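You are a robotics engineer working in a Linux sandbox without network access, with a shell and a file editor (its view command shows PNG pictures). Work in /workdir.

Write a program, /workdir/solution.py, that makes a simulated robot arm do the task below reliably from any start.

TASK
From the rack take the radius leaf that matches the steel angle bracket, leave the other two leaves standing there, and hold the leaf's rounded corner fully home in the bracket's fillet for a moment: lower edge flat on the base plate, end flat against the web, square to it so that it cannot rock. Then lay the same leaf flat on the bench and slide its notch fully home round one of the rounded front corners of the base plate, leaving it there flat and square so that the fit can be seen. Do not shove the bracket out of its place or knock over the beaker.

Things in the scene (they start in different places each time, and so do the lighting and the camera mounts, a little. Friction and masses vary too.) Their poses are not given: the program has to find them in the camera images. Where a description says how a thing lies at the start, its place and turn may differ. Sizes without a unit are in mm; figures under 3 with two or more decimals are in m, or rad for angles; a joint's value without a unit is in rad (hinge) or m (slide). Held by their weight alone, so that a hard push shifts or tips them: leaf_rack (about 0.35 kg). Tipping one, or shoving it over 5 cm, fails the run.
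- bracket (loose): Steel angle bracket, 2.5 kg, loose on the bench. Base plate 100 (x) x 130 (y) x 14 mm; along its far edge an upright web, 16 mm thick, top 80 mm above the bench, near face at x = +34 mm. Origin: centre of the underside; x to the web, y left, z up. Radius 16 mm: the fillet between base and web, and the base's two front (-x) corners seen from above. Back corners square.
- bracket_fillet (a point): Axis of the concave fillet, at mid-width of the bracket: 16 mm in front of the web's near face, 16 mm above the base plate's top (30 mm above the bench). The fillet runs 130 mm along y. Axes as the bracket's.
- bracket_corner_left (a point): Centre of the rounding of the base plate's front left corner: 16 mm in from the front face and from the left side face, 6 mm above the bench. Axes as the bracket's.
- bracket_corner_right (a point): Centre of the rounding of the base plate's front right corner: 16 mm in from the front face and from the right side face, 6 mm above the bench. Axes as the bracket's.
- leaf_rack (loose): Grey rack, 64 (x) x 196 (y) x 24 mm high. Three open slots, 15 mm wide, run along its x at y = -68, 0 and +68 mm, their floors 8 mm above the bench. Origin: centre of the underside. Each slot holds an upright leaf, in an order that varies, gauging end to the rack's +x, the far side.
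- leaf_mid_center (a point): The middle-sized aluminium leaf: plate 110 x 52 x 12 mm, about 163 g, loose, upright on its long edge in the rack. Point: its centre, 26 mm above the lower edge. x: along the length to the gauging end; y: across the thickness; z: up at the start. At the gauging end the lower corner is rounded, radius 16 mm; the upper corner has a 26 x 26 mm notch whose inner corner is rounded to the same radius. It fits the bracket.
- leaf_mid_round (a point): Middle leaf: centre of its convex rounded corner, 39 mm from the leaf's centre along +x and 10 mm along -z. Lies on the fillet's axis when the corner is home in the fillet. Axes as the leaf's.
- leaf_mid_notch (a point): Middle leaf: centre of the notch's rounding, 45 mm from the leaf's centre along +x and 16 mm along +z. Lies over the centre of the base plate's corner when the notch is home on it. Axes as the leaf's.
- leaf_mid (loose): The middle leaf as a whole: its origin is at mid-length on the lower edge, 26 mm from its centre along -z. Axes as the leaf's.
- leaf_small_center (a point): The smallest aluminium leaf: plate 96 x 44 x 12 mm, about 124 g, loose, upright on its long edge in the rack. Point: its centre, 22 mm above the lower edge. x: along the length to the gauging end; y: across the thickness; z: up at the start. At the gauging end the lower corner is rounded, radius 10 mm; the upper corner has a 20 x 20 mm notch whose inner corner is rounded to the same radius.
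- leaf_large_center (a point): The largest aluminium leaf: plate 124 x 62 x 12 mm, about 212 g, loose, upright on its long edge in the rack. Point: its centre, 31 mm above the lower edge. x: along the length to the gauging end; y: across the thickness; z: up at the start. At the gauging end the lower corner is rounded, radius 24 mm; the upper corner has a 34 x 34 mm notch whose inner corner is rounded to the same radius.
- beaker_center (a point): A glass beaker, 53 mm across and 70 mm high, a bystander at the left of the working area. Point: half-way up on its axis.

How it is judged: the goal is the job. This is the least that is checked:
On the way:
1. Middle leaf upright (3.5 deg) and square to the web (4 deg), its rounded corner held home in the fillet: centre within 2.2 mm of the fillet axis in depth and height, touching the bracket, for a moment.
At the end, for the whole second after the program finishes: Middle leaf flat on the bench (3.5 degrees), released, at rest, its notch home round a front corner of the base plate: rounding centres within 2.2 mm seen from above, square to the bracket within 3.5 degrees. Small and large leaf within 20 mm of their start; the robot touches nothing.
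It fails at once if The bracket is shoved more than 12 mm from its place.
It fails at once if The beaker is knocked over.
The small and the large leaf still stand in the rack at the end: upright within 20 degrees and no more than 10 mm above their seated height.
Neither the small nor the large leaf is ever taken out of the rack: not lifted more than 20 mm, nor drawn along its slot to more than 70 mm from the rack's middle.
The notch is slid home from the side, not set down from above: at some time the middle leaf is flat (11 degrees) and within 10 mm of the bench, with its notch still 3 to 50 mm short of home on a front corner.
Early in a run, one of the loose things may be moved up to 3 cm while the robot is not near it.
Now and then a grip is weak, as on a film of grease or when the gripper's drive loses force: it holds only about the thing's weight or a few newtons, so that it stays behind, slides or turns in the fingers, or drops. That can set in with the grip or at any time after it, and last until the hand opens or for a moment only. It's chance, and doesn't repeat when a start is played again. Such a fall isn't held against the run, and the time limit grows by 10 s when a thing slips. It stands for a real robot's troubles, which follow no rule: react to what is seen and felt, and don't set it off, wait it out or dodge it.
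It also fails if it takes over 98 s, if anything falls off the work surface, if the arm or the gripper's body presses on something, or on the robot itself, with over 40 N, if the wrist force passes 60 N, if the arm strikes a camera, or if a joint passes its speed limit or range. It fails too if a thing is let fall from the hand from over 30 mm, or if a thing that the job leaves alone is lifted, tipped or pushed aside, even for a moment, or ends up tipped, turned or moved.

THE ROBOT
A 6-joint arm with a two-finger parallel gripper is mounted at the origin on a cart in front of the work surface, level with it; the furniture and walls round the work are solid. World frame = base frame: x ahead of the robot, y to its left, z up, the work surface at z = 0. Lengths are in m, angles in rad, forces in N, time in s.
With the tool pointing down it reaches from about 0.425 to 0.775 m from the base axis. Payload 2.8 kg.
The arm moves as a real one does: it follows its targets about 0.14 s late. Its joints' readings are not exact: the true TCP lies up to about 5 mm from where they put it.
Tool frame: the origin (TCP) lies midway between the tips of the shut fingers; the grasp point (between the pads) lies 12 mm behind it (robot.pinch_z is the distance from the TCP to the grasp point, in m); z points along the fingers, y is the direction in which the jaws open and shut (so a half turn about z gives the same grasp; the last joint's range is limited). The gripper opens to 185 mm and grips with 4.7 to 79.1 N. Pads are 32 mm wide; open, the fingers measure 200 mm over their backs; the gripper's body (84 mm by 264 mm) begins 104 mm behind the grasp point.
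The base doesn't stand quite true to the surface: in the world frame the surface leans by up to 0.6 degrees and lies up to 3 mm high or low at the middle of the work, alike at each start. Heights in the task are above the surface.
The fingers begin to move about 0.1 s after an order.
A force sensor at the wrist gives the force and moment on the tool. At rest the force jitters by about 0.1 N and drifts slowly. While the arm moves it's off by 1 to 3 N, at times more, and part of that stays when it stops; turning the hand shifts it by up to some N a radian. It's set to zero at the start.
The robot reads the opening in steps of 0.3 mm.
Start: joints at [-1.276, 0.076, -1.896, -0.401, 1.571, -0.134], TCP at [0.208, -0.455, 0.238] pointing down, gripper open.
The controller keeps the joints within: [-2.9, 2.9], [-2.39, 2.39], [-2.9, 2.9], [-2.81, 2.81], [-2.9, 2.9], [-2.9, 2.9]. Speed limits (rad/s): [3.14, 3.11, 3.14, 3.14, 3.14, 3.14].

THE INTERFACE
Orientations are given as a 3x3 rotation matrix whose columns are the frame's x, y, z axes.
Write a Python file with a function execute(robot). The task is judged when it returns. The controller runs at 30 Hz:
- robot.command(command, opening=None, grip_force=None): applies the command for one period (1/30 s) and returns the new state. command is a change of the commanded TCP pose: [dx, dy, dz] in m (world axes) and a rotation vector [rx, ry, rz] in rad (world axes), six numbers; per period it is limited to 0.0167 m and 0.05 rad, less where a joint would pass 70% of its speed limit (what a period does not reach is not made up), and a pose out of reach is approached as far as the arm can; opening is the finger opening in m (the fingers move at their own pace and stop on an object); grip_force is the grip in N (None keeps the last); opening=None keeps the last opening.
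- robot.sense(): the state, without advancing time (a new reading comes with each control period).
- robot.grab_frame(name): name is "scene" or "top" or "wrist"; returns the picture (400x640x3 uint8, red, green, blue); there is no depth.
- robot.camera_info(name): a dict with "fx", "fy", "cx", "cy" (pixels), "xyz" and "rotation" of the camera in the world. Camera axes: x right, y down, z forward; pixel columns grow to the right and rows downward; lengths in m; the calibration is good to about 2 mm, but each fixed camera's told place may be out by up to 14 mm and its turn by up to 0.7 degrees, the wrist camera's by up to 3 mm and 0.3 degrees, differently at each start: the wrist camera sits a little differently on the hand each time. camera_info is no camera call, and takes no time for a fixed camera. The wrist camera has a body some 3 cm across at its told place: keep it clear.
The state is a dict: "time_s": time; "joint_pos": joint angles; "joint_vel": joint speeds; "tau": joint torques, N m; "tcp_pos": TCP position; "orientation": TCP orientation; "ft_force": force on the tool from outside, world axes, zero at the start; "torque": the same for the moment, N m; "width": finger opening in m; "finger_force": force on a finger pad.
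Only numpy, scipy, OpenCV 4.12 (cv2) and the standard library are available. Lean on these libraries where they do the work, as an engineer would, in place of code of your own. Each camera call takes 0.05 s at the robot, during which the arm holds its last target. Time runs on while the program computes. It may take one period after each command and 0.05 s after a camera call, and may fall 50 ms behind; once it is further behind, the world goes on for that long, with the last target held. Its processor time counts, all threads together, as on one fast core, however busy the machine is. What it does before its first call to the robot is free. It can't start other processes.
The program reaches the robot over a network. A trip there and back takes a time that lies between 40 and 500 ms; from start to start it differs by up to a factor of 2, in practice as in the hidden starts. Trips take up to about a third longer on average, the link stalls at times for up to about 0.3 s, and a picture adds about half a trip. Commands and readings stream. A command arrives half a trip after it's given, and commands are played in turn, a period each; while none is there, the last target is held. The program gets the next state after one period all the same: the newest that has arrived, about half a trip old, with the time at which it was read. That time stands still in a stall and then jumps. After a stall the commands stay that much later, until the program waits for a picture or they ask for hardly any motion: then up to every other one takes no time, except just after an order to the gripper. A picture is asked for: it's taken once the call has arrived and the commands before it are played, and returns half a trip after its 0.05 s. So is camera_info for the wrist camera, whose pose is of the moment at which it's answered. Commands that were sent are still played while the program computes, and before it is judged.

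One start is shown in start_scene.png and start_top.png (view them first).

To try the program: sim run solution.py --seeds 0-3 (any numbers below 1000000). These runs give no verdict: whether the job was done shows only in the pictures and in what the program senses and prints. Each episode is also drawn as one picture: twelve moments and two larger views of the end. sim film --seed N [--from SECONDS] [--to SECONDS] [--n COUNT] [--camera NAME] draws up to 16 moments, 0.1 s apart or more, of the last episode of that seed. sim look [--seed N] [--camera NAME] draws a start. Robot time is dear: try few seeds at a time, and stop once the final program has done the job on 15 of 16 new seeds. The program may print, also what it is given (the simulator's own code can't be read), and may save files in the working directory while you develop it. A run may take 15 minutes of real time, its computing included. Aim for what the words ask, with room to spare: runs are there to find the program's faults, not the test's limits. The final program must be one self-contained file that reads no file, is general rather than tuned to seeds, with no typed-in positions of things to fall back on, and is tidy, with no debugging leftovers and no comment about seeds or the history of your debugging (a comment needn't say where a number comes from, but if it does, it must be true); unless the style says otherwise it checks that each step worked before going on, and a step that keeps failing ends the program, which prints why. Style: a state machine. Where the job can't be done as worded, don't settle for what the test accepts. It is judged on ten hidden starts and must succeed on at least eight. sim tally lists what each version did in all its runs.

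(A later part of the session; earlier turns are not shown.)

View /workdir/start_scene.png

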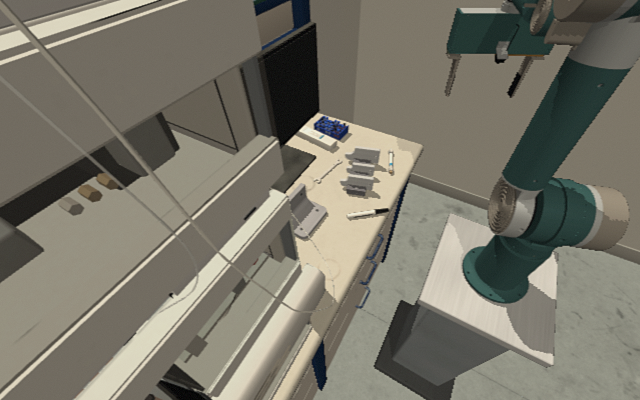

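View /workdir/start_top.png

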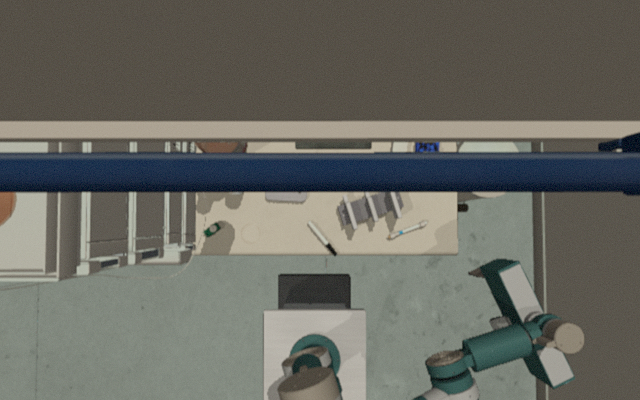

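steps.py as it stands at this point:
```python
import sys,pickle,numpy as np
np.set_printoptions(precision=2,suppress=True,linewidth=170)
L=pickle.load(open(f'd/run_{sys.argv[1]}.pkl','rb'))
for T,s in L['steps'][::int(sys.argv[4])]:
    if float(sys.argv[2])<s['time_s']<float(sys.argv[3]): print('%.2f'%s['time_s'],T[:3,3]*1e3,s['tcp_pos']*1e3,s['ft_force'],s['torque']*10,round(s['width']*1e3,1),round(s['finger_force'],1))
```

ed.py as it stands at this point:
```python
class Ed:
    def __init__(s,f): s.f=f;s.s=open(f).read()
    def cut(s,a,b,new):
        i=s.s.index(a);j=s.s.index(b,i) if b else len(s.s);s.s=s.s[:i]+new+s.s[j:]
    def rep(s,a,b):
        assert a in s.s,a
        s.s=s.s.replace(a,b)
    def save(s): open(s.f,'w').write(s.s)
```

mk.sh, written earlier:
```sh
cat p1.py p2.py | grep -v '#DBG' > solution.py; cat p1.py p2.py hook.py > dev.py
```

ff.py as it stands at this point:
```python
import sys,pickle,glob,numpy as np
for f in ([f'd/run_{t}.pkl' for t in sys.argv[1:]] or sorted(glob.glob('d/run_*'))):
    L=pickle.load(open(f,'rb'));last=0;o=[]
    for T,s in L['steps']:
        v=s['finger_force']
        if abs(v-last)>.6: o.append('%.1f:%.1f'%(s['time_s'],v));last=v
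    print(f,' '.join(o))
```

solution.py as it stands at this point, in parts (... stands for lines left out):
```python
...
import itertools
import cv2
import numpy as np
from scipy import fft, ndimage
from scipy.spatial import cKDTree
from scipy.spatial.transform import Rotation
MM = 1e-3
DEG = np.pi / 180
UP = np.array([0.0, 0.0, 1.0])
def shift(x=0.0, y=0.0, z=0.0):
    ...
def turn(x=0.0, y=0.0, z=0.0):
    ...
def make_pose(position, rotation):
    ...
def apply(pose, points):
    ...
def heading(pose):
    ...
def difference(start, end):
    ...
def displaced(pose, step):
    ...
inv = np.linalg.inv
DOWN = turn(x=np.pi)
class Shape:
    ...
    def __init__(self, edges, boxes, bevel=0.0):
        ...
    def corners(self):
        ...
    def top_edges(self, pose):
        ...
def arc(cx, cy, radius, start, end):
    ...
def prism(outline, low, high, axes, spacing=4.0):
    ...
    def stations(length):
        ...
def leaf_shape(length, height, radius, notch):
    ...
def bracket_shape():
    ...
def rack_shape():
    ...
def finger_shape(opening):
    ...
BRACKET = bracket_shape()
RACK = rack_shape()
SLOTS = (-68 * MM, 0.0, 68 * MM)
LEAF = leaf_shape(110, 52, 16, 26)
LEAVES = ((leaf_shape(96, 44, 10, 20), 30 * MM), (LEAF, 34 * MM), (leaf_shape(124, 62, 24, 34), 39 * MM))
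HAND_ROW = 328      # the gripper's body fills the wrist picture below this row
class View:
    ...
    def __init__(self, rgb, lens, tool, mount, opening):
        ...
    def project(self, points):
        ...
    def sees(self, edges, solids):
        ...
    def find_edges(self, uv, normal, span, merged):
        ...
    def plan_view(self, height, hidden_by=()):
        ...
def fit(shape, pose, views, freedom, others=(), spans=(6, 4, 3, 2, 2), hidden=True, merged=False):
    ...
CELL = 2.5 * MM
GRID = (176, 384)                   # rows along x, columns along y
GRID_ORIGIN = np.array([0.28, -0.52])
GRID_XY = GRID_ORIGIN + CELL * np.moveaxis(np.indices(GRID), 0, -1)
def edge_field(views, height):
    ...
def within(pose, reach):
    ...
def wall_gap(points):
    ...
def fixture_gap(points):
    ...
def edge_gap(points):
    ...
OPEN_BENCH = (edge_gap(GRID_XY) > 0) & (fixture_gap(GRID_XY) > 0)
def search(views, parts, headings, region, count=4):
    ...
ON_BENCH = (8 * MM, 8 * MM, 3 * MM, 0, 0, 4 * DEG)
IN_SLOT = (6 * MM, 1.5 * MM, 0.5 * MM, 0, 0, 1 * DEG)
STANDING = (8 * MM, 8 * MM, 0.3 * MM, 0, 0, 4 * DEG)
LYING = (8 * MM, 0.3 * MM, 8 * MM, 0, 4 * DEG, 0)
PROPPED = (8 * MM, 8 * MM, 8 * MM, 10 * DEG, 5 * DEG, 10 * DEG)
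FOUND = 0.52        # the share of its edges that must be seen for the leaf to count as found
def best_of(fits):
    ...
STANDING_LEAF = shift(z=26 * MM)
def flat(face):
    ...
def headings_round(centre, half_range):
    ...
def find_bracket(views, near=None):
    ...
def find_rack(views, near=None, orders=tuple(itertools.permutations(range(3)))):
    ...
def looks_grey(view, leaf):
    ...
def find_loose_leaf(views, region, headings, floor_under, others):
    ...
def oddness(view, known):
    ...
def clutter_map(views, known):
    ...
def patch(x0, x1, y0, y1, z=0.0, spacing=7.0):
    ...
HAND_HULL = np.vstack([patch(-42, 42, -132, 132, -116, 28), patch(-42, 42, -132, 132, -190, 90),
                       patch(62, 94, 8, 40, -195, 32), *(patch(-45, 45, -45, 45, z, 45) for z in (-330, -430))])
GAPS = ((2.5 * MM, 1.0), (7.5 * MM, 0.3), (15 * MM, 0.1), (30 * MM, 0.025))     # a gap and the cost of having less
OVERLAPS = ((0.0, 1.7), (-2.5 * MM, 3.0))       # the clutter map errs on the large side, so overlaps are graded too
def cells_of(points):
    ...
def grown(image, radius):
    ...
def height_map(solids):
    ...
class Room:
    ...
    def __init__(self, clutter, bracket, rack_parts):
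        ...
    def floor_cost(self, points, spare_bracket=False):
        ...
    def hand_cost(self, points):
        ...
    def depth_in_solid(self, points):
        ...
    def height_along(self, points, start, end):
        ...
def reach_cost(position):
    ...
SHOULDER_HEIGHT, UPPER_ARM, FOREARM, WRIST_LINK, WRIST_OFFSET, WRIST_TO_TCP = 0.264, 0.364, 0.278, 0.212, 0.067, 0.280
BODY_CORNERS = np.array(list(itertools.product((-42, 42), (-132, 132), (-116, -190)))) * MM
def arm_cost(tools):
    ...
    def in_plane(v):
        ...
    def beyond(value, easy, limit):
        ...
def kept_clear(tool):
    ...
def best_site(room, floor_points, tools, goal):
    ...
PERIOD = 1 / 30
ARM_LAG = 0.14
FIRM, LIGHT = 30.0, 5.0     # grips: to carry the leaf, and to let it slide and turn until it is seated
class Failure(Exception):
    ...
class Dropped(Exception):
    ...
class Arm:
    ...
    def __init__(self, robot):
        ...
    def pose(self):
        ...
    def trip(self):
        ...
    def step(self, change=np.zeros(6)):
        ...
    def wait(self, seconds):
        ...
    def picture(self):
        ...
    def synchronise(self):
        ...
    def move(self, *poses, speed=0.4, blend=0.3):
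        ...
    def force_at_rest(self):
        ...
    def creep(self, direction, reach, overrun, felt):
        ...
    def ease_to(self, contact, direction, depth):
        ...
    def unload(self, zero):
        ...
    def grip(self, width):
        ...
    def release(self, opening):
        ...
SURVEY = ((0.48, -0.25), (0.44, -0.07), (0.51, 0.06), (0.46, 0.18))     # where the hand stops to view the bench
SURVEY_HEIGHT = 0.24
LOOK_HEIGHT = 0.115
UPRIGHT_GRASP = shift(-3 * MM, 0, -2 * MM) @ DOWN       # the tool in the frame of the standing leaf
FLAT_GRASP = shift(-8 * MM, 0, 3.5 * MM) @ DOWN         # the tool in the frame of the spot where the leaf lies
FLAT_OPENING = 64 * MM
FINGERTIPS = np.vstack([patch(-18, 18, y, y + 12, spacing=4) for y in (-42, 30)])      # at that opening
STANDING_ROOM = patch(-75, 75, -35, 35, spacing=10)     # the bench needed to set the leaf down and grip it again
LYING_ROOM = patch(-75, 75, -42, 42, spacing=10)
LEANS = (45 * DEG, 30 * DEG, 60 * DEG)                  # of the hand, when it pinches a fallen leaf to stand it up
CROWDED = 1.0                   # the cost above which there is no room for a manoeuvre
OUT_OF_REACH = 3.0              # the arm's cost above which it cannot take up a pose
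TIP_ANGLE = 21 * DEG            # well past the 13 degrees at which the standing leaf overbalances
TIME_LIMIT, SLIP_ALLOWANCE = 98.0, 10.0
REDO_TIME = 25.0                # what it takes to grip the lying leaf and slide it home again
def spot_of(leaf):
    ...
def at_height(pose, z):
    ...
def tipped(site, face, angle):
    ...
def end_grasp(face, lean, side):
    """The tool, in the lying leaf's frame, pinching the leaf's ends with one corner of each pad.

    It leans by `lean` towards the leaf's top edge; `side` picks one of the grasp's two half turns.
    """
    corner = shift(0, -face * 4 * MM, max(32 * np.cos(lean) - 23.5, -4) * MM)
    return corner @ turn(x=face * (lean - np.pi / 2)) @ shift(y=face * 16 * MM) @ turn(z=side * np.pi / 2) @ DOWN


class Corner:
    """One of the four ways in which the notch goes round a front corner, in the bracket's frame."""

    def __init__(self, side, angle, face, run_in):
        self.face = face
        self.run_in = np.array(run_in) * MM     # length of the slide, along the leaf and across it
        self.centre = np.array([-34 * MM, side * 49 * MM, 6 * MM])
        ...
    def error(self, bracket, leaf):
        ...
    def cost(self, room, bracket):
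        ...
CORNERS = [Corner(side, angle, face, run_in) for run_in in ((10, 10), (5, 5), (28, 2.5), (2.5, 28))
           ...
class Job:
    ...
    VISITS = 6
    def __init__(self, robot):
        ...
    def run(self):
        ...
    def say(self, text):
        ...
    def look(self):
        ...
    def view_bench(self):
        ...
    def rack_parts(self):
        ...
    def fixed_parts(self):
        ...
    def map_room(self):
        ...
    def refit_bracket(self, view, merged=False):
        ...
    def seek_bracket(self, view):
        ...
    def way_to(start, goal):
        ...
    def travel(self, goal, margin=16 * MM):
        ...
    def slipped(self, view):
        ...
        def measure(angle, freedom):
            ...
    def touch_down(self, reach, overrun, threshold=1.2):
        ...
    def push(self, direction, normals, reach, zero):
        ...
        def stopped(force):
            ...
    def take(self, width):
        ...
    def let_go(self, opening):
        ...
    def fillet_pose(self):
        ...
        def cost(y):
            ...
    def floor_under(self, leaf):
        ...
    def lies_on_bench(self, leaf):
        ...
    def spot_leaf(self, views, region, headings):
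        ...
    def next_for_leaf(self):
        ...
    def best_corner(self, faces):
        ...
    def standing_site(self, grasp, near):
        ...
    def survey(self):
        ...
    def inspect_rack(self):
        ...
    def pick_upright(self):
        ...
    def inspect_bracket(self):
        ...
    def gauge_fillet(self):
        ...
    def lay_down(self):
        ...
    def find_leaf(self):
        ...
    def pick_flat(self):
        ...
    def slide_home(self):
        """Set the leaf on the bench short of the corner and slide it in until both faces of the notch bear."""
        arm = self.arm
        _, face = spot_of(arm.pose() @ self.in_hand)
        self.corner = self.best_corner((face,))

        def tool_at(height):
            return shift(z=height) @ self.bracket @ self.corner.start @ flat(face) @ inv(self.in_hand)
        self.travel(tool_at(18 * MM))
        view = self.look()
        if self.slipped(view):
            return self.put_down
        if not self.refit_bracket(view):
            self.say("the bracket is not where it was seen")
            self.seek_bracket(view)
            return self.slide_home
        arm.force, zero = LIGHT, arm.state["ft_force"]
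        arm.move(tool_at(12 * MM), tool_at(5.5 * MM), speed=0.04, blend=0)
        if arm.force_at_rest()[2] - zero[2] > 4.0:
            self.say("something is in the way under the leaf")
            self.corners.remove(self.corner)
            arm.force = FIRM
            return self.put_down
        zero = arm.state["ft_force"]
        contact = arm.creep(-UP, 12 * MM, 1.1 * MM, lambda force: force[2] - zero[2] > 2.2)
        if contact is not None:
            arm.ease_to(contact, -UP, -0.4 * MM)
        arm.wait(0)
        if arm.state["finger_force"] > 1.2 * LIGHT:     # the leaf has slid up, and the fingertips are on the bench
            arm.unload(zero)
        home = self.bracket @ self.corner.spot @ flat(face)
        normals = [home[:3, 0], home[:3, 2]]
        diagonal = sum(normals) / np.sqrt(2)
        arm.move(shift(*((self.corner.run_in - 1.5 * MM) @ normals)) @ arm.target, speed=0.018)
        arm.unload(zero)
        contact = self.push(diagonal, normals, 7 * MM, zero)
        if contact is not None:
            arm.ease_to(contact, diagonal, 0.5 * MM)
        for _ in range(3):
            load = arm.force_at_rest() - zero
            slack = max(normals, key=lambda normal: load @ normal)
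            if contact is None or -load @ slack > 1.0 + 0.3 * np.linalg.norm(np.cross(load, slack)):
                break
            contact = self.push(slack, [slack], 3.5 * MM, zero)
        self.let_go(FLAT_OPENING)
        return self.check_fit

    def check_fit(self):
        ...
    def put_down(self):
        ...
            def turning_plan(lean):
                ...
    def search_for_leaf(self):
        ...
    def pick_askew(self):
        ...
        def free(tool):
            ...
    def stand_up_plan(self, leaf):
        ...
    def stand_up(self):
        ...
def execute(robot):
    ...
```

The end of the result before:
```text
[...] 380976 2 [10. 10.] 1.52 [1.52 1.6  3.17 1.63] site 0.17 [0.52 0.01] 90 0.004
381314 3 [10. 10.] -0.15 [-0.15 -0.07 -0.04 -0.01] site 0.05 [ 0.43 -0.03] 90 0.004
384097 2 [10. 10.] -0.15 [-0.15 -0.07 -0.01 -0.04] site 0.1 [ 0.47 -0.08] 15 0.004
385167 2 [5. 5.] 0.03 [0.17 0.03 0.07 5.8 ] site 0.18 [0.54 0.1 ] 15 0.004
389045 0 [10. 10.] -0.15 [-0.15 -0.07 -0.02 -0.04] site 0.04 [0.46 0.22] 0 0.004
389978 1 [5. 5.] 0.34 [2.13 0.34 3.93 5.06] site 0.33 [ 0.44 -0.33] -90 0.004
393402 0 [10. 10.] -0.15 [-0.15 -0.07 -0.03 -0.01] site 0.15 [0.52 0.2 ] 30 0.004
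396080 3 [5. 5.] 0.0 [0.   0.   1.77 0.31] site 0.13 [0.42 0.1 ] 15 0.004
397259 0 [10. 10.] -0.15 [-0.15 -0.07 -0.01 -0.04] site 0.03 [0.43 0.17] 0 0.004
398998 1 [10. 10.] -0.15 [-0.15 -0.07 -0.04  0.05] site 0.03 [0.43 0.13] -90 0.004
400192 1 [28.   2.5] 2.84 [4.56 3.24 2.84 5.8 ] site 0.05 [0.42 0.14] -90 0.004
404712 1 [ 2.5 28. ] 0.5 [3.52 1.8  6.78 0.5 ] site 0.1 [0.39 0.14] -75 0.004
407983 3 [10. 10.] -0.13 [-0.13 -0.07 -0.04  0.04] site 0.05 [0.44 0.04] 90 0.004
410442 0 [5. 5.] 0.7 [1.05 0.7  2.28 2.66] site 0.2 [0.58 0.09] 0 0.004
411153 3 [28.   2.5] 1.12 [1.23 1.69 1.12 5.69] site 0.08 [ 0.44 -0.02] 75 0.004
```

```bash
cd /workdir && cat > co2.py <<'E'
import pickle,sys
from solution import *
np.set_printoptions(precision=2,suppress=True,linewidth=200)
ims=[]
for t in sys.argv[1:]:
    L=pickle.load(open(f'd/run_{t}.pkl','rb'));rack=L['rack']
    room=Room(L['clutter'],L['bracket'],[(RACK,rack),(LEAVES[0][0],rack@shift(0,.068,.03)),(LEAVES[2][0],rack@shift(0,-.068,.039))])
    C=np.array([c.cost(room,L['bracket']) for c in CORNERS]); co=CORNERS[C.argmin()]; print(C.reshape(4,4))
    d=L['views'][5];v=View(d['rgb'],d['lens'],d['tool'],d['mount'],d['width']);im=cv2.resize(d['rgb'][:340,:,::-1],None,fx=2,fy=2)
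    uv,_=v.project(np.c_[GRID_XY[L['clutter']>.4],np.zeros((L['clutter']>.4).sum())])
    for q in uv: cv2.circle(im,tuple((q*2).astype(int).tolist()),1,(255,0,255),-1)
    fp=np.vstack([patch(-55, 29, -26, 26), patch(29, 55, *sorted((0, co.face * 26))),patch(-24, 8, -40, 40)])
    for s,col in((co.spot,(0,200,0)),(co.start,(0,0,255))):
        for q in v.project(apply(L['bracket']@s,fp))[0]: cv2.circle(im,tuple((q*2).astype(int).tolist()),2,col,-1)
    ims.append(im[150:,200:1150])
cv2.imwrite('m.png',np.vstack([np.hstack(ims[:2]),np.hstack(ims[2:])]))
E
python3 co2.py 400192 380976 411153 410442
```

View /workdir/m.png

```text
[[12.85  4.56  5.87  6.16]
 [13.34  3.24  5.95  4.88]
 [11.22  2.84  7.5   6.39]
 [11.67  5.8   7.99  8.05]]
[[4.05 4.8  1.52 1.59]
 [4.01 4.31 1.6  1.74]
 [3.9  7.16 3.17 1.7 ]
 [4.04 4.52 1.63 1.71]]
[[ 2.    1.41 11.24  1.23]
 [ 1.72  1.16 10.39  1.69]
 [ 3.12  3.82 11.88  1.12]
 [ 2.44  2.39 11.43  5.69]]
[[ 1.05  1.11  2.4  11.36]
 [ 0.7   1.75  2.44 10.36]
 [ 2.28  3.74  2.68 12.89]
 [ 2.66  1.22  3.91  9.58]]
```

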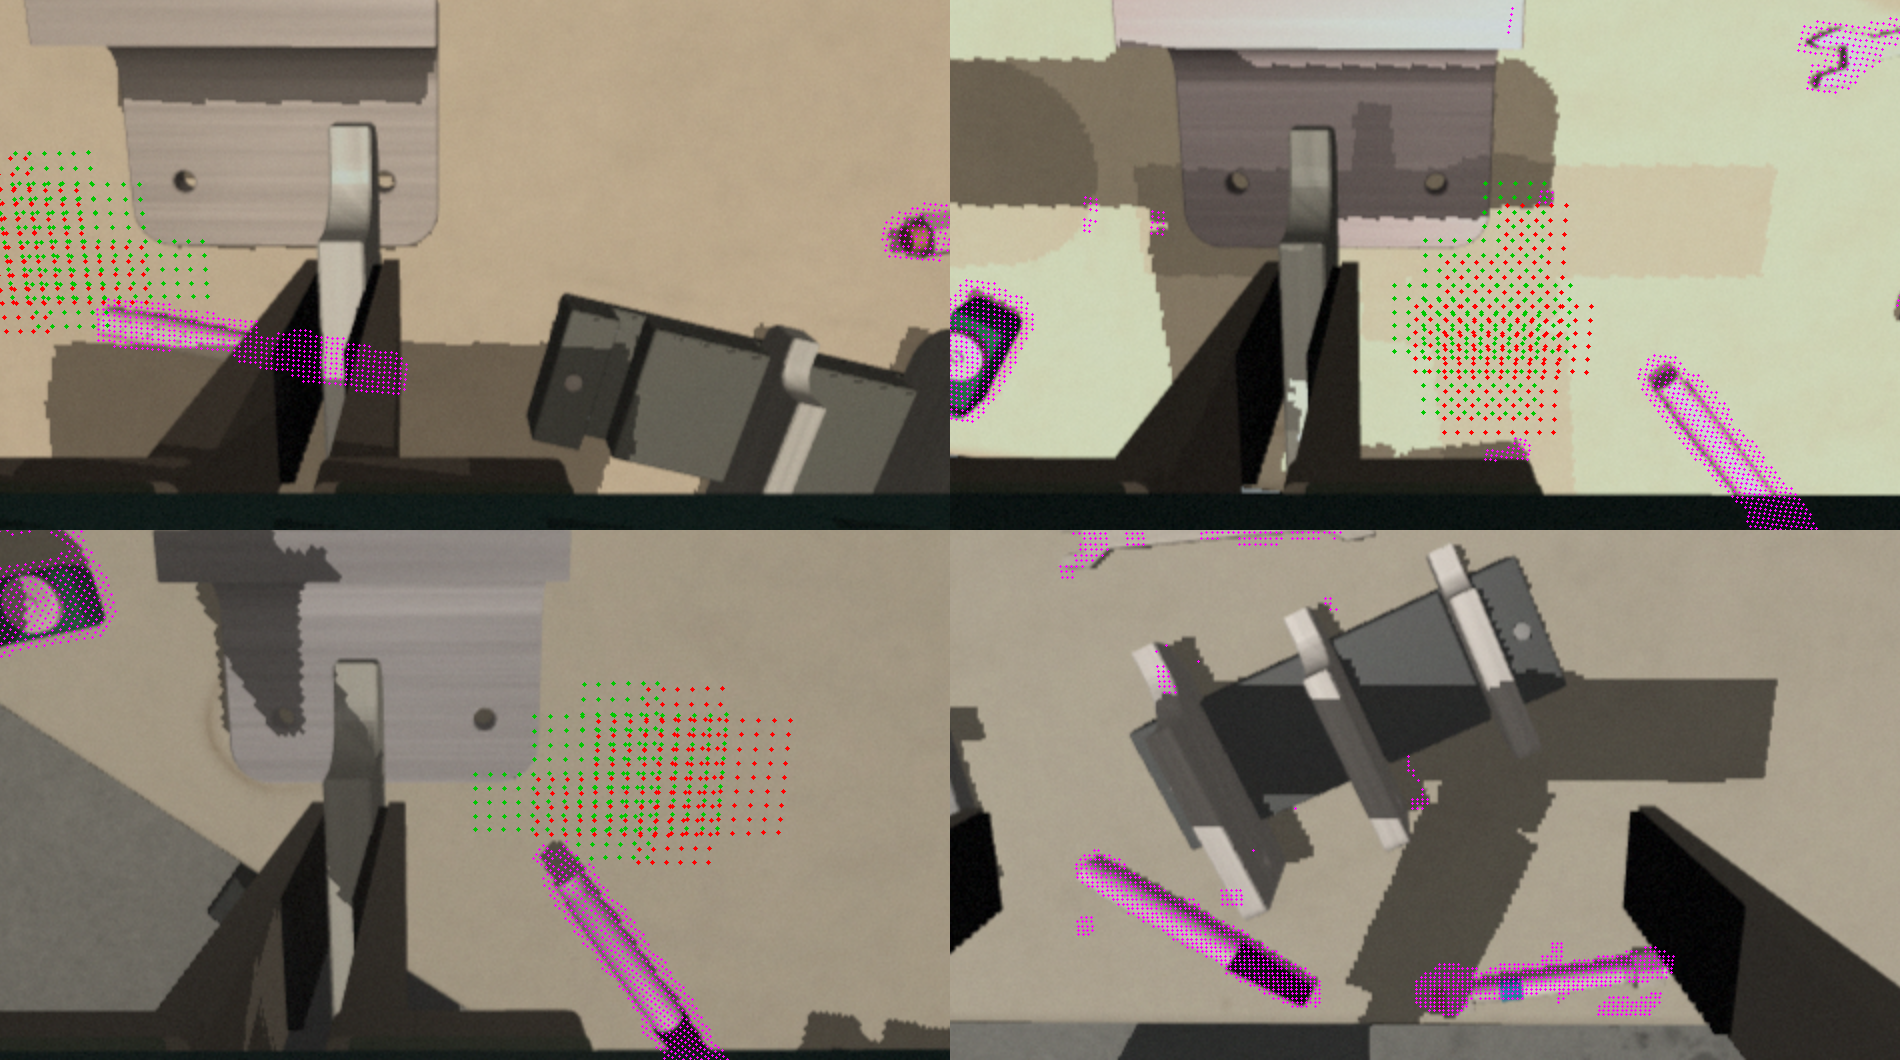

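```bash
cd /workdir && sim run dev.py --seeds 46,48 | grep -v drawn | sed -n '/^seed/,+1p;/lay_down/,/notch\|Giving/p'; sim film --seed 48 --from 42 --to 58 --n 12 --camera wrist
```

```text
seed 46: ran (48.84 s, 1.25 s of it while the program computed)
  peaks (forces smoothed over 0.04 s; joint_speed as a share of its limit): {'wrist_N': 15.42, 'joint_speed': 0.43}
     20.9 s  lay_down
        corners [0.01, -0.12, 4.02, 5.29, 0.07, -0.04, 3.31, 4.9, 0.45, 0.17, 2.72, 5.76, 0.15, 0.0, 5.83, 6.36]
       site [592.  93.   0.] 15.000000000000002 0.57
       touch down [ 6.03 31.88] [-0.83  0.23  2.18]
     27.5 s  find_leaf
       fits [([588.0, 117.0, 7.0], [0.0, -1.0, 0.0], 15, 0.66), ([592.0, 118.0, 7.0], [0.0, 1.0, 0.0], 15, 0.53), ([580.0, 115.0, 7.0], [0.0, 1.0, 0.0], 15, 0.5)]
     28.9 s  pick_flat
       touch down [4.34 0.89] [-2.55  0.05  2.95]
     34.4 s  slide_home
        corners [0.01, -0.12, 4.02, 5.29, 0.07, -0.04, 3.31, 4.9, 0.45, 0.17, 2.72, 5.76, 0.15, 0.0, 5.83, 6.36]
       in hand [-0.43 -0.25  0.62] 0.81 turned 0.5 0.82 30.0
       bracket [467.86 107.45  -1.09] 14.2 0.96
       touch 0.9207552540278565
       push 2.1350969888620446 [0.83 2.27 0.04]
       load [1.22 3.83 0.12]
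       push 0.31813683666752673 [ 5.18 -0.03]
       load [ 5.75  3.66 -0.45]
     46.8 s  check_fit
       bracket [469.15 105.84   1.48] 14.1 0.72
       score 0.73
     47.4 s  the notch is 0.0 mm from home and 0.6 degrees out of square
seed 48: ran (56.54 s, 1.34 s of it while the program computed)
  peaks (forces smoothed over 0.04 s; joint_speed as a share of its limit): {'wrist_N': 14.98, 'joint_speed': 0.45}
     24.1 s  lay_down
        corners [12.91, 4.72, 6.0, 6.23, 13.46, 3.55, 5.94, 4.68, 11.35, 3.14, 7.35, 6.09, 11.7, 6.14, 8.17, 8.4]
       site [418. 155.   0.] -89.99999999999999 0.05
       touch down [ 6.75 24.75] [-0.39 -0.38  2.25]
     32.5 s  find_leaf
       fits [([436.0, 156.0, 6.0], [-0.0, -1.0, 0.0], -90, 0.76), ([436.0, 155.0, 6.0], [0.0, 1.0, 0.0], -91, 0.52), ([436.0, 110.0, 6.0], [0.0, -1.0, 0.0], -90, 0.48)]
     34.0 s  pick_flat
       touch down [4.01 0.15] [-0.7  -0.14  2.79]
     40.1 s  slide_home
        corners [12.91, 4.72, 6.0, 6.23, 13.46, 3.55, 5.94, 4.68, 11.35, 3.14, 7.35, 6.09, 11.7, 6.14, 8.17, 8.4]
       in hand [ 0.02  0.34 -0.78] 0.81 turned 0.2 0.81 30.0
       bracket [513.36 -14.41  -1.74] 5.3 0.91
       touch 1.6348993348636454
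       unload [-0.25  2.17 11.85]
       push 2.6444923406368197 [ 1.97  0.46 -0.06]
       load [4.37 1.78 0.31]
       push 0.6103789821964181 [4.57 1.39]
       load [3.25 5.28 1.37]
     54.3 s  check_fit
       bracket [514.69 -14.61  -0.86] 4.8 0.66
       score 0.86
     55.1 s  the notch is 0.1 mm from home and 0.4 degrees out of square
picture: /workdir/pics/part_53_48.png
```

View /workdir/pics/part_53_48.png

```bash
cd /workdir && python3 steps.py 369759 22 28 6; python3 - <<'E'
import pickle,numpy as np
from solution import *
L=pickle.load(open('/workdir/d/run_369759.pkl','rb'))
for d in L['views'][5:9]:
    if d['in_hand'] is not None: print(d['t'],d['in_hand'][:3,3]*1e3)
E
sim film --seed 46 --from 22.5 --to 28.5 --n 8 --camera wrist
```

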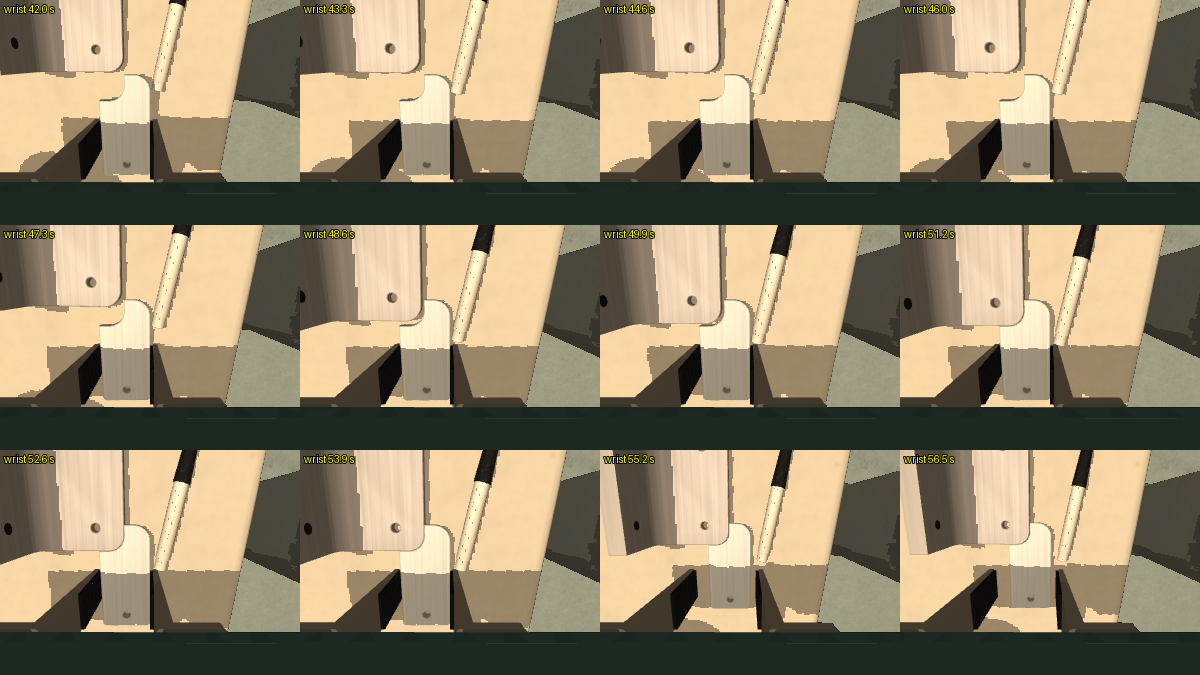

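```text
22.18 [580.16 102.75 144.22] [515.68  97.76 145.88] [ 0.42 -0.98 -0.06] [ 3.68  0.43 -0.17] 11.9 30.0
22.38 [588.75 103.06 112.19] [561.67  99.82 145.59] [ 1.3  -1.34 -1.35] [5.68 0.32 0.14] 11.9 30.0
22.57 [588.75 103.06  68.4 ] [583.81 101.19 133.93] [ 1.57 -0.95 -1.05] [6.12 0.11 0.23] 11.9 30.0
22.77 [588.75 103.06  55.3 ] [589.77 101.58  94.12] [ 0.49 -1.12 -1.23] [ 6.54  1.17 -0.11] 11.9 30.0
22.96 [588.75 103.06  48.41] [587.69 101.02  61.88] [ 0.   -1.9  -2.51] [ 7.01  1.85 -0.26] 11.9 5.0
23.18 [588.75 103.06  40.19] [590.02 102.66  55.42] [ 0.09 -1.38 -0.54] [ 6.35  1.16 -0.16] 11.9 5.0
23.38 [588.75 103.06  37.91] [589.08 103.52  44.97] [ 0.12 -1.19 -1.41] [ 6.68  1.51 -0.22] 11.9 5.0
23.56 [588.75 103.06  37.91] [588.6  103.6   38.92] [ 0.29 -1.68 -1.83] [ 6.65  1.46 -0.17] 11.9 5.0
23.77 [588.75 103.06  37.91] [588.97 103.69  38.52] [ 0.26 -1.68 -1.33] [ 6.5   1.49 -0.06] 11.9 5.0
23.98 [588.75 103.06  37.32] [589.   103.7   38.56] [ 0.15 -1.73 -1.38] [ 6.55  1.4  -0.12] 11.9 5.0
24.18 [588.75 103.06  36.12] [589.07 103.72  38.47] [ 0.13 -1.79 -1.23] [ 6.34  1.42 -0.11] 11.9 5.0
24.38 [588.75 103.06  34.92] [589.01 103.71  37.16] [ 0.36 -1.77 -1.21] [ 6.43  1.24 -0.13] 11.9 5.0
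24.57 [588.75 103.06  33.73] [588.76 103.65  35.87] [ 0.01 -1.39 -1.13] [ 6.49  1.38 -0.12] 11.9 5.0
24.77 [588.75 103.06  32.53] [588.87 103.67  34.79] [ 0.16 -1.53 -1.4 ] [ 6.52  1.32 -0.07] 11.9 5.0
24.97 [588.75 103.06  31.34] [588.88 103.68  33.6 ] [ 0.09 -1.81 -1.19] [ 6.53  1.49 -0.13] 11.9 5.0
25.18 [588.75 103.06  30.14] [588.88 103.68  32.31] [-0.03 -1.56 -1.51] [ 6.5   1.41 -0.05] 11.9 5.0
25.38 [588.76 103.14  31.86] [589.38 103.56  31.77] [-1.07 -1.59  3.61] [ 2.51  2.45 -1.15] 11.9 5.0
25.58 [588.55 103.91  31.31] [589.87 103.46  31.67] [-2.38 -1.33  8.91] [-1.01  3.85 -1.95] 11.9 5.0
25.77 [588.1  105.58  30.04] [588.77 103.33  30.71] [ 0.2  -1.8   0.93] [ 5.11  1.02 -0.14] 13.0 0.0
25.95 [587.49 107.86  28.12] [587.49 106.03  29.28] [-0.35 -1.93 -0.27] [ 5.56  1.3  -0.3 ] 16.3 0.1
26.15 [586.8  110.44  25.7 ] [587.43 108.55  29.14] [ 0.15 -1.49  0.07] [ 5.42  1.23 -0.25] 23.0 0.1
26.38 [586.1  113.04  22.95] [587.08 110.05  27.16] [-0.06 -1.66  0.11] [ 4.81  1.01 -0.24] 32.7 0.1
26.57 [585.46 115.44  20.17] [586.72 112.33  25.25] [-0.37 -1.42  0.04] [ 4.56  1.03 -0.13] 42.4 0.1
26.78 [584.94 117.38  17.71] [586.55 115.01  23.75] [-0.17 -1.4  -0.06] [ 4.76  0.99 -0.06] 52.1 0.2
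26.98 [584.6  118.64  16.03] [585.91 116.98  20.71] [-0.05 -1.58  0.26] [ 3.45  0.75 -0.12] 60.1 0.0
27.17 [584.51 119.    16.23] [585.04 118.48  17.63] [ 0.46 -1.62  0.21] [ 3.29  0.61 -0.23] 66.2 0.0
27.38 [584.51 119.    35.13] [584.7  119.38  16.19] [ 0.08 -1.69  0.04] [ 3.23  0.66 -0.12] 69.5 0.0
27.58 [584.51 119.    46.32] [582.37 119.15  21.96] [-0.79 -2.34 -1.34] [ 3.34  0.54 -0.2 ] 70.1 0.0
27.76 [584.18 118.98  69.48] [583.39 119.35  38.71] [ 0.22 -2.05  0.62] [ 2.95  0.45 -0.18] 70.4 0.0
27.98 [573.33 118.2   72.25] [583.92 119.45  56.96] [ 0.03 -2.81  0.95] [ 3.1   0.47 -0.26] 79.8 0.0
13.2583 [ 2.14987464  0.12721954 -0.71280607]
14.5917 [ 1.93662721  0.2038085  -0.71356769]
20.375 [ 2.00488178  0.25822853 -0.71333031]
picture: /workdir/pics/part_54_46.png
```

```bash
cd /workdir && python3 steps.py 369759 14.4 22 6
```

```text
14.79 [434.59  97.49  56.93] [431.4   97.15  59.33] [ 0.17 -1.61 -1.31] [ 0.21 -0.2  -0.21] 11.9 5.0
14.99 [440.25  99.04  54.42] [430.65  97.24  57.57] [-0.3  -1.98 -0.97] [ 0.21  0.38 -0.23] 11.9 5.0
15.20 [441.33  99.34  52.48] [436.53  98.79  55.18] [ 0.02 -1.53 -1.78] [ 0.3  -0.48 -0.16] 11.9 5.0
15.39 [441.33  99.34  46.64] [440.82  99.8   53.99] [ 0.32 -1.52 -1.4 ] [ 0.2  -0.4  -0.16] 11.9 5.0
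15.60 [441.33  99.34  45.94] [443.2  100.05  50.67] [ 0.03 -2.02 -1.82] [ 0.22 -0.23 -0.19] 11.9 5.0
15.79 [441.33  99.34  45.94] [443.17 100.06  47.21] [-0.4  -1.78 -1.57] [ 0.29 -0.11 -0.23] 11.9 5.0
15.99 [441.33  99.34  45.94] [442.11  99.98  46.66] [ 0.01 -1.65 -1.19] [ 0.21 -0.15 -0.25] 11.9 5.0
16.20 [441.33  99.34  44.94] [441.68  99.95  46.44] [-0.01 -1.73 -1.36] [ 0.15 -0.22 -0.3 ] 11.9 5.0
16.39 [441.33  99.34  43.75] [441.78  99.95  46.31] [-0.07 -1.56 -1.31] [ 0.21 -0.26 -0.2 ] 11.9 5.0
16.59 [441.33  99.34  42.55] [442.06 100.04  45.3 ] [-0.22 -1.24  3.21] [ 0.87  1.32 -0.36] 11.9 5.0
16.77 [441.54  99.4   45.39] [442.73 100.12  44.87] [-2.63 -1.7   9.82] [ 0.83  6.29 -0.15] 11.9 5.0
16.98 [442.18  99.56  45.39] [442.81 100.15  44.29] [ 1.17 -1.46  3.23] [ 0.53 -3.5  -0.2 ] 11.9 5.0
17.18 [442.82  99.72  45.39] [440.76  99.99  44.24] [ 1.26 -1.53  3.65] [ 0.53 -3.86 -0.17] 11.9 5.0
17.39 [443.45  99.88  45.39] [440.61 100.09  44.28] [-0.59 -1.57  0.31] [-0.34  0.2  -0.25] 11.9 5.0
17.59 [444.09 100.04  45.39] [442.25 100.49  45.03] [-0.19 -1.65 -1.29] [ 0.22 -0.32 -0.23] 11.9 5.0
17.80 [444.73 100.2   45.39] [443.67 100.68  45.7 ] [ 0.01 -1.35 -1.16] [ 0.24 -0.32 -0.13] 11.9 5.0
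17.99 [445.37 100.36  45.39] [444.61 100.83  46.11] [-0.05 -1.69 -1.46] [ 0.29 -0.29 -0.17] 11.9 5.0
18.16 [446.   100.53  45.39] [445.34 100.98  46.43] [ 0.11 -1.72 -1.44] [ 0.35 -0.19 -0.23] 11.9 5.0
18.40 [446.64 100.69  45.39] [446.26 101.17  46.83] [-0.02 -1.65 -1.75] [ 0.19 -0.17 -0.12] 11.9 5.0
18.59 [447.28 100.85  45.39] [446.49 101.26  46.49] [-0.05 -1.65 -1.37] [ 0.36 -0.2  -0.3 ] 11.9 5.0
18.79 [447.92 101.01  45.39] [446.84 101.39  45.94] [-0.94 -2.18 -1.07] [-0.46  2.22 -0.28] 11.9 5.0
19.00 [448.01 101.03  45.29] [446.87 101.48  45.44] [-3.77 -2.61 -0.61] [-2.38  8.97 -0.33] 11.9 5.0
19.19 [448.24 101.09  44.58] [446.94 101.44  45.07] [-6.78 -3.17  0.18] [-3.75 16.49 -0.08] 11.9 5.0
19.40 [448.27 101.1   44.49] [446.93 101.46  44.51] [-4.74 -2.69  0.11] [-2.85 11.34 -0.28] 11.9 5.0
19.60 [448.27 101.1   44.49] [447.13 101.52  44.2 ] [-7.32 -3.35  6.99] [-3.72 17.51 -0.11] 11.9 5.0
19.79 [448.27 101.1   44.49] [447.15 101.52  44.19] [-7.76 -3.36  7.62] [-4.03 18.45 -0.2 ] 11.9 5.0
20.00 [448.27 101.1   44.49] [447.13 101.53  44.18] [-7.75 -3.53  7.66] [-4.04 18.49 -0.18] 11.9 5.0
20.51 [446.37 100.62  45.67] [447.14 101.52  44.19] [-7.72 -3.45  7.65] [-4.03 18.55 -0.09] 11.9 5.0
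20.71 [441.91  99.49  49.05] [447.13 101.52  44.18] [-7.82 -3.51  7.58] [-3.95 18.49 -0.13] 11.9 5.0
20.89 [433.73  97.42  57.49] [446.05 101.46  46.73] [ 0.2  -2.08 -1.87] [ 0.26 -0.21 -0.24] 11.9 30.0
21.18 [433.73  97.42  82.53] [435.9   99.63  57.63] [ 0.17 -1.56 -0.34] [ 0.27  0.18 -0.2 ] 11.9 30.0
21.38 [433.73  97.42 126.83] [428.29  98.02  64.72] [ 0.01 -2.07 -3.77] [ 0.03  0.53 -0.2 ] 11.9 30.0
21.57 [452.04  98.09 145.1 ] [430.08  98.06 104.5 ] [-0.07 -1.49 -1.22] [ 0.27 -0.51 -0.23] 11.9 30.0
21.78 [494.74  99.64 145.1 ] [441.31  96.4  140.92] [-0.18 -1.18 -0.86] [ 0.45 -0.18 -0.22] 11.9 30.0
21.98 [543.55 101.42 145.1 ] [469.55  96.31 146.52] [-0.56 -1.13  0.56] [ 1.54  1.04 -0.31] 11.9 30.0
```

```bash
cd /workdir && python3 - <<'E'
from ed import Ed
e=Ed('p2.py')
e.rep('''        arm.force, zero = LIGHT, arm.state["ft_force"]
''','''        arm.force, in_air = LIGHT, arm.state["ft_force"]
''')
e.rep('''        if arm.force_at_rest()[2] - zero[2] > 4.0:
''','''        zero = arm.force_at_rest()
        if zero[2] - in_air[2] > 4.0:
''')
e.rep('''        zero = arm.state["ft_force"]
        contact = arm.creep(-UP, 12 * MM, 1.1 * MM, lambda force: force[2] - zero[2] > 2.2)''','''        contact = arm.creep(-UP, 12 * MM, 1.1 * MM, lambda force: force[2] - zero[2] > 2.0)''')
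e.rep('"""One of the four ways in which the notch goes round a front corner, in the bracket\'s frame."""','"""One of the ways in which the notch can be slid round a front corner, in the bracket\'s frame."""')
e.save()
E
sh mk.sh; awk 'length>120{print FILENAME": "FNR": "length}' solution.py; md5sum solution.py; sim run solution.py --seeds 49-54 | grep -v "drawn\|printed\|s  survey$\|s  inspect_\|s  gauge\|s  lay_down"
```

```text
85ab0c1efdd8f96588007ec70e6c66a1  solution.py
seed 49: ran (49.71 s, 1.28 s of it while the program computed)
  peaks (forces smoothed over 0.04 s; joint_speed as a share of its limit): {'wrist_N': 15.48, 'joint_speed': 0.42}
      9.6 s  pick_upright
     22.0 s  held in the fillet with 7.9 N on the web and 9.5 N on the plate
     29.5 s  find_leaf
     30.9 s  pick_flat
     36.6 s  slide_home
     47.7 s  check_fit
     48.3 s  the notch is 0.0 mm from home and 0.5 degrees out of square
seed 50: ran (58.95 s, 1.38 s of it while the program computed)
  peaks (forces smoothed over 0.04 s; joint_speed as a share of its limit): {'wrist_N': 17.04, 'joint_speed': 0.26}
     10.9 s  pick_upright
     13.9 s  the leaf has slipped out of the fingers
     13.9 s  find_leaf
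     15.1 s  pick_upright
     29.9 s  held in the fillet with 8.0 N on the web and 7.5 N on the plate
     38.1 s  find_leaf
     39.7 s  pick_flat
     45.9 s  slide_home
     56.8 s  check_fit
     57.5 s  the notch is 0.0 mm from home and 0.2 degrees out of square
seed 51: ran (48.71 s, 1.28 s of it while the program computed)
  peaks (forces smoothed over 0.04 s; joint_speed as a share of its limit): {'wrist_N': 18.36, 'joint_speed': 0.38}
      9.9 s  pick_upright
     22.7 s  held in the fillet with 8.3 N on the web and 7.4 N on the plate
     29.8 s  find_leaf
     31.2 s  pick_flat
     36.6 s  slide_home
     46.7 s  check_fit
     47.3 s  the notch is 0.3 mm from home and 0.2 degrees out of square
seed 52: ran (51.96 s, 1.34 s of it while the program computed)
  peaks (forces smoothed over 0.04 s; joint_speed as a share of its limit): {'wrist_N': 17.37, 'joint_speed': 0.46}
      9.7 s  pick_upright
     22.6 s  held in the fillet with 7.5 N on the web and 9.1 N on the plate
     30.6 s  find_leaf
     32.1 s  pick_flat
     37.0 s  slide_home
     50.0 s  check_fit
     50.6 s  the notch is 0.1 mm from home and 0.8 degrees out of square
seed 53: ran (53.25 s, 1.22 s of it while the program computed)
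  peaks (forces smoothed over 0.04 s; joint_speed as a share of its limit): {'wrist_N': 15.06, 'joint_speed': 0.55}
      9.8 s  pick_upright
     22.0 s  held in the fillet with 9.6 N on the web and 8.5 N on the plate
     30.8 s  find_leaf
     32.2 s  pick_flat
     38.7 s  slide_home
     51.2 s  check_fit
     51.9 s  the notch is 0.0 mm from home and 0.3 degrees out of square
seed 54: ran (50.88 s, 1.27 s of it while the program computed)
  peaks (forces smoothed over 0.04 s; joint_speed as a share of its limit): {'wrist_N': 14.46, 'joint_speed': 0.41}
     10.0 s  pick_upright
     23.4 s  held in the fillet with 8.5 N on the web and 10.2 N on the plate
     31.5 s  find_leaf
     32.9 s  pick_flat
     38.3 s  slide_home
     48.9 s  check_fit
     49.5 s  the notch is 0.1 mm from home and 0.5 degrees out of square
6 run
```

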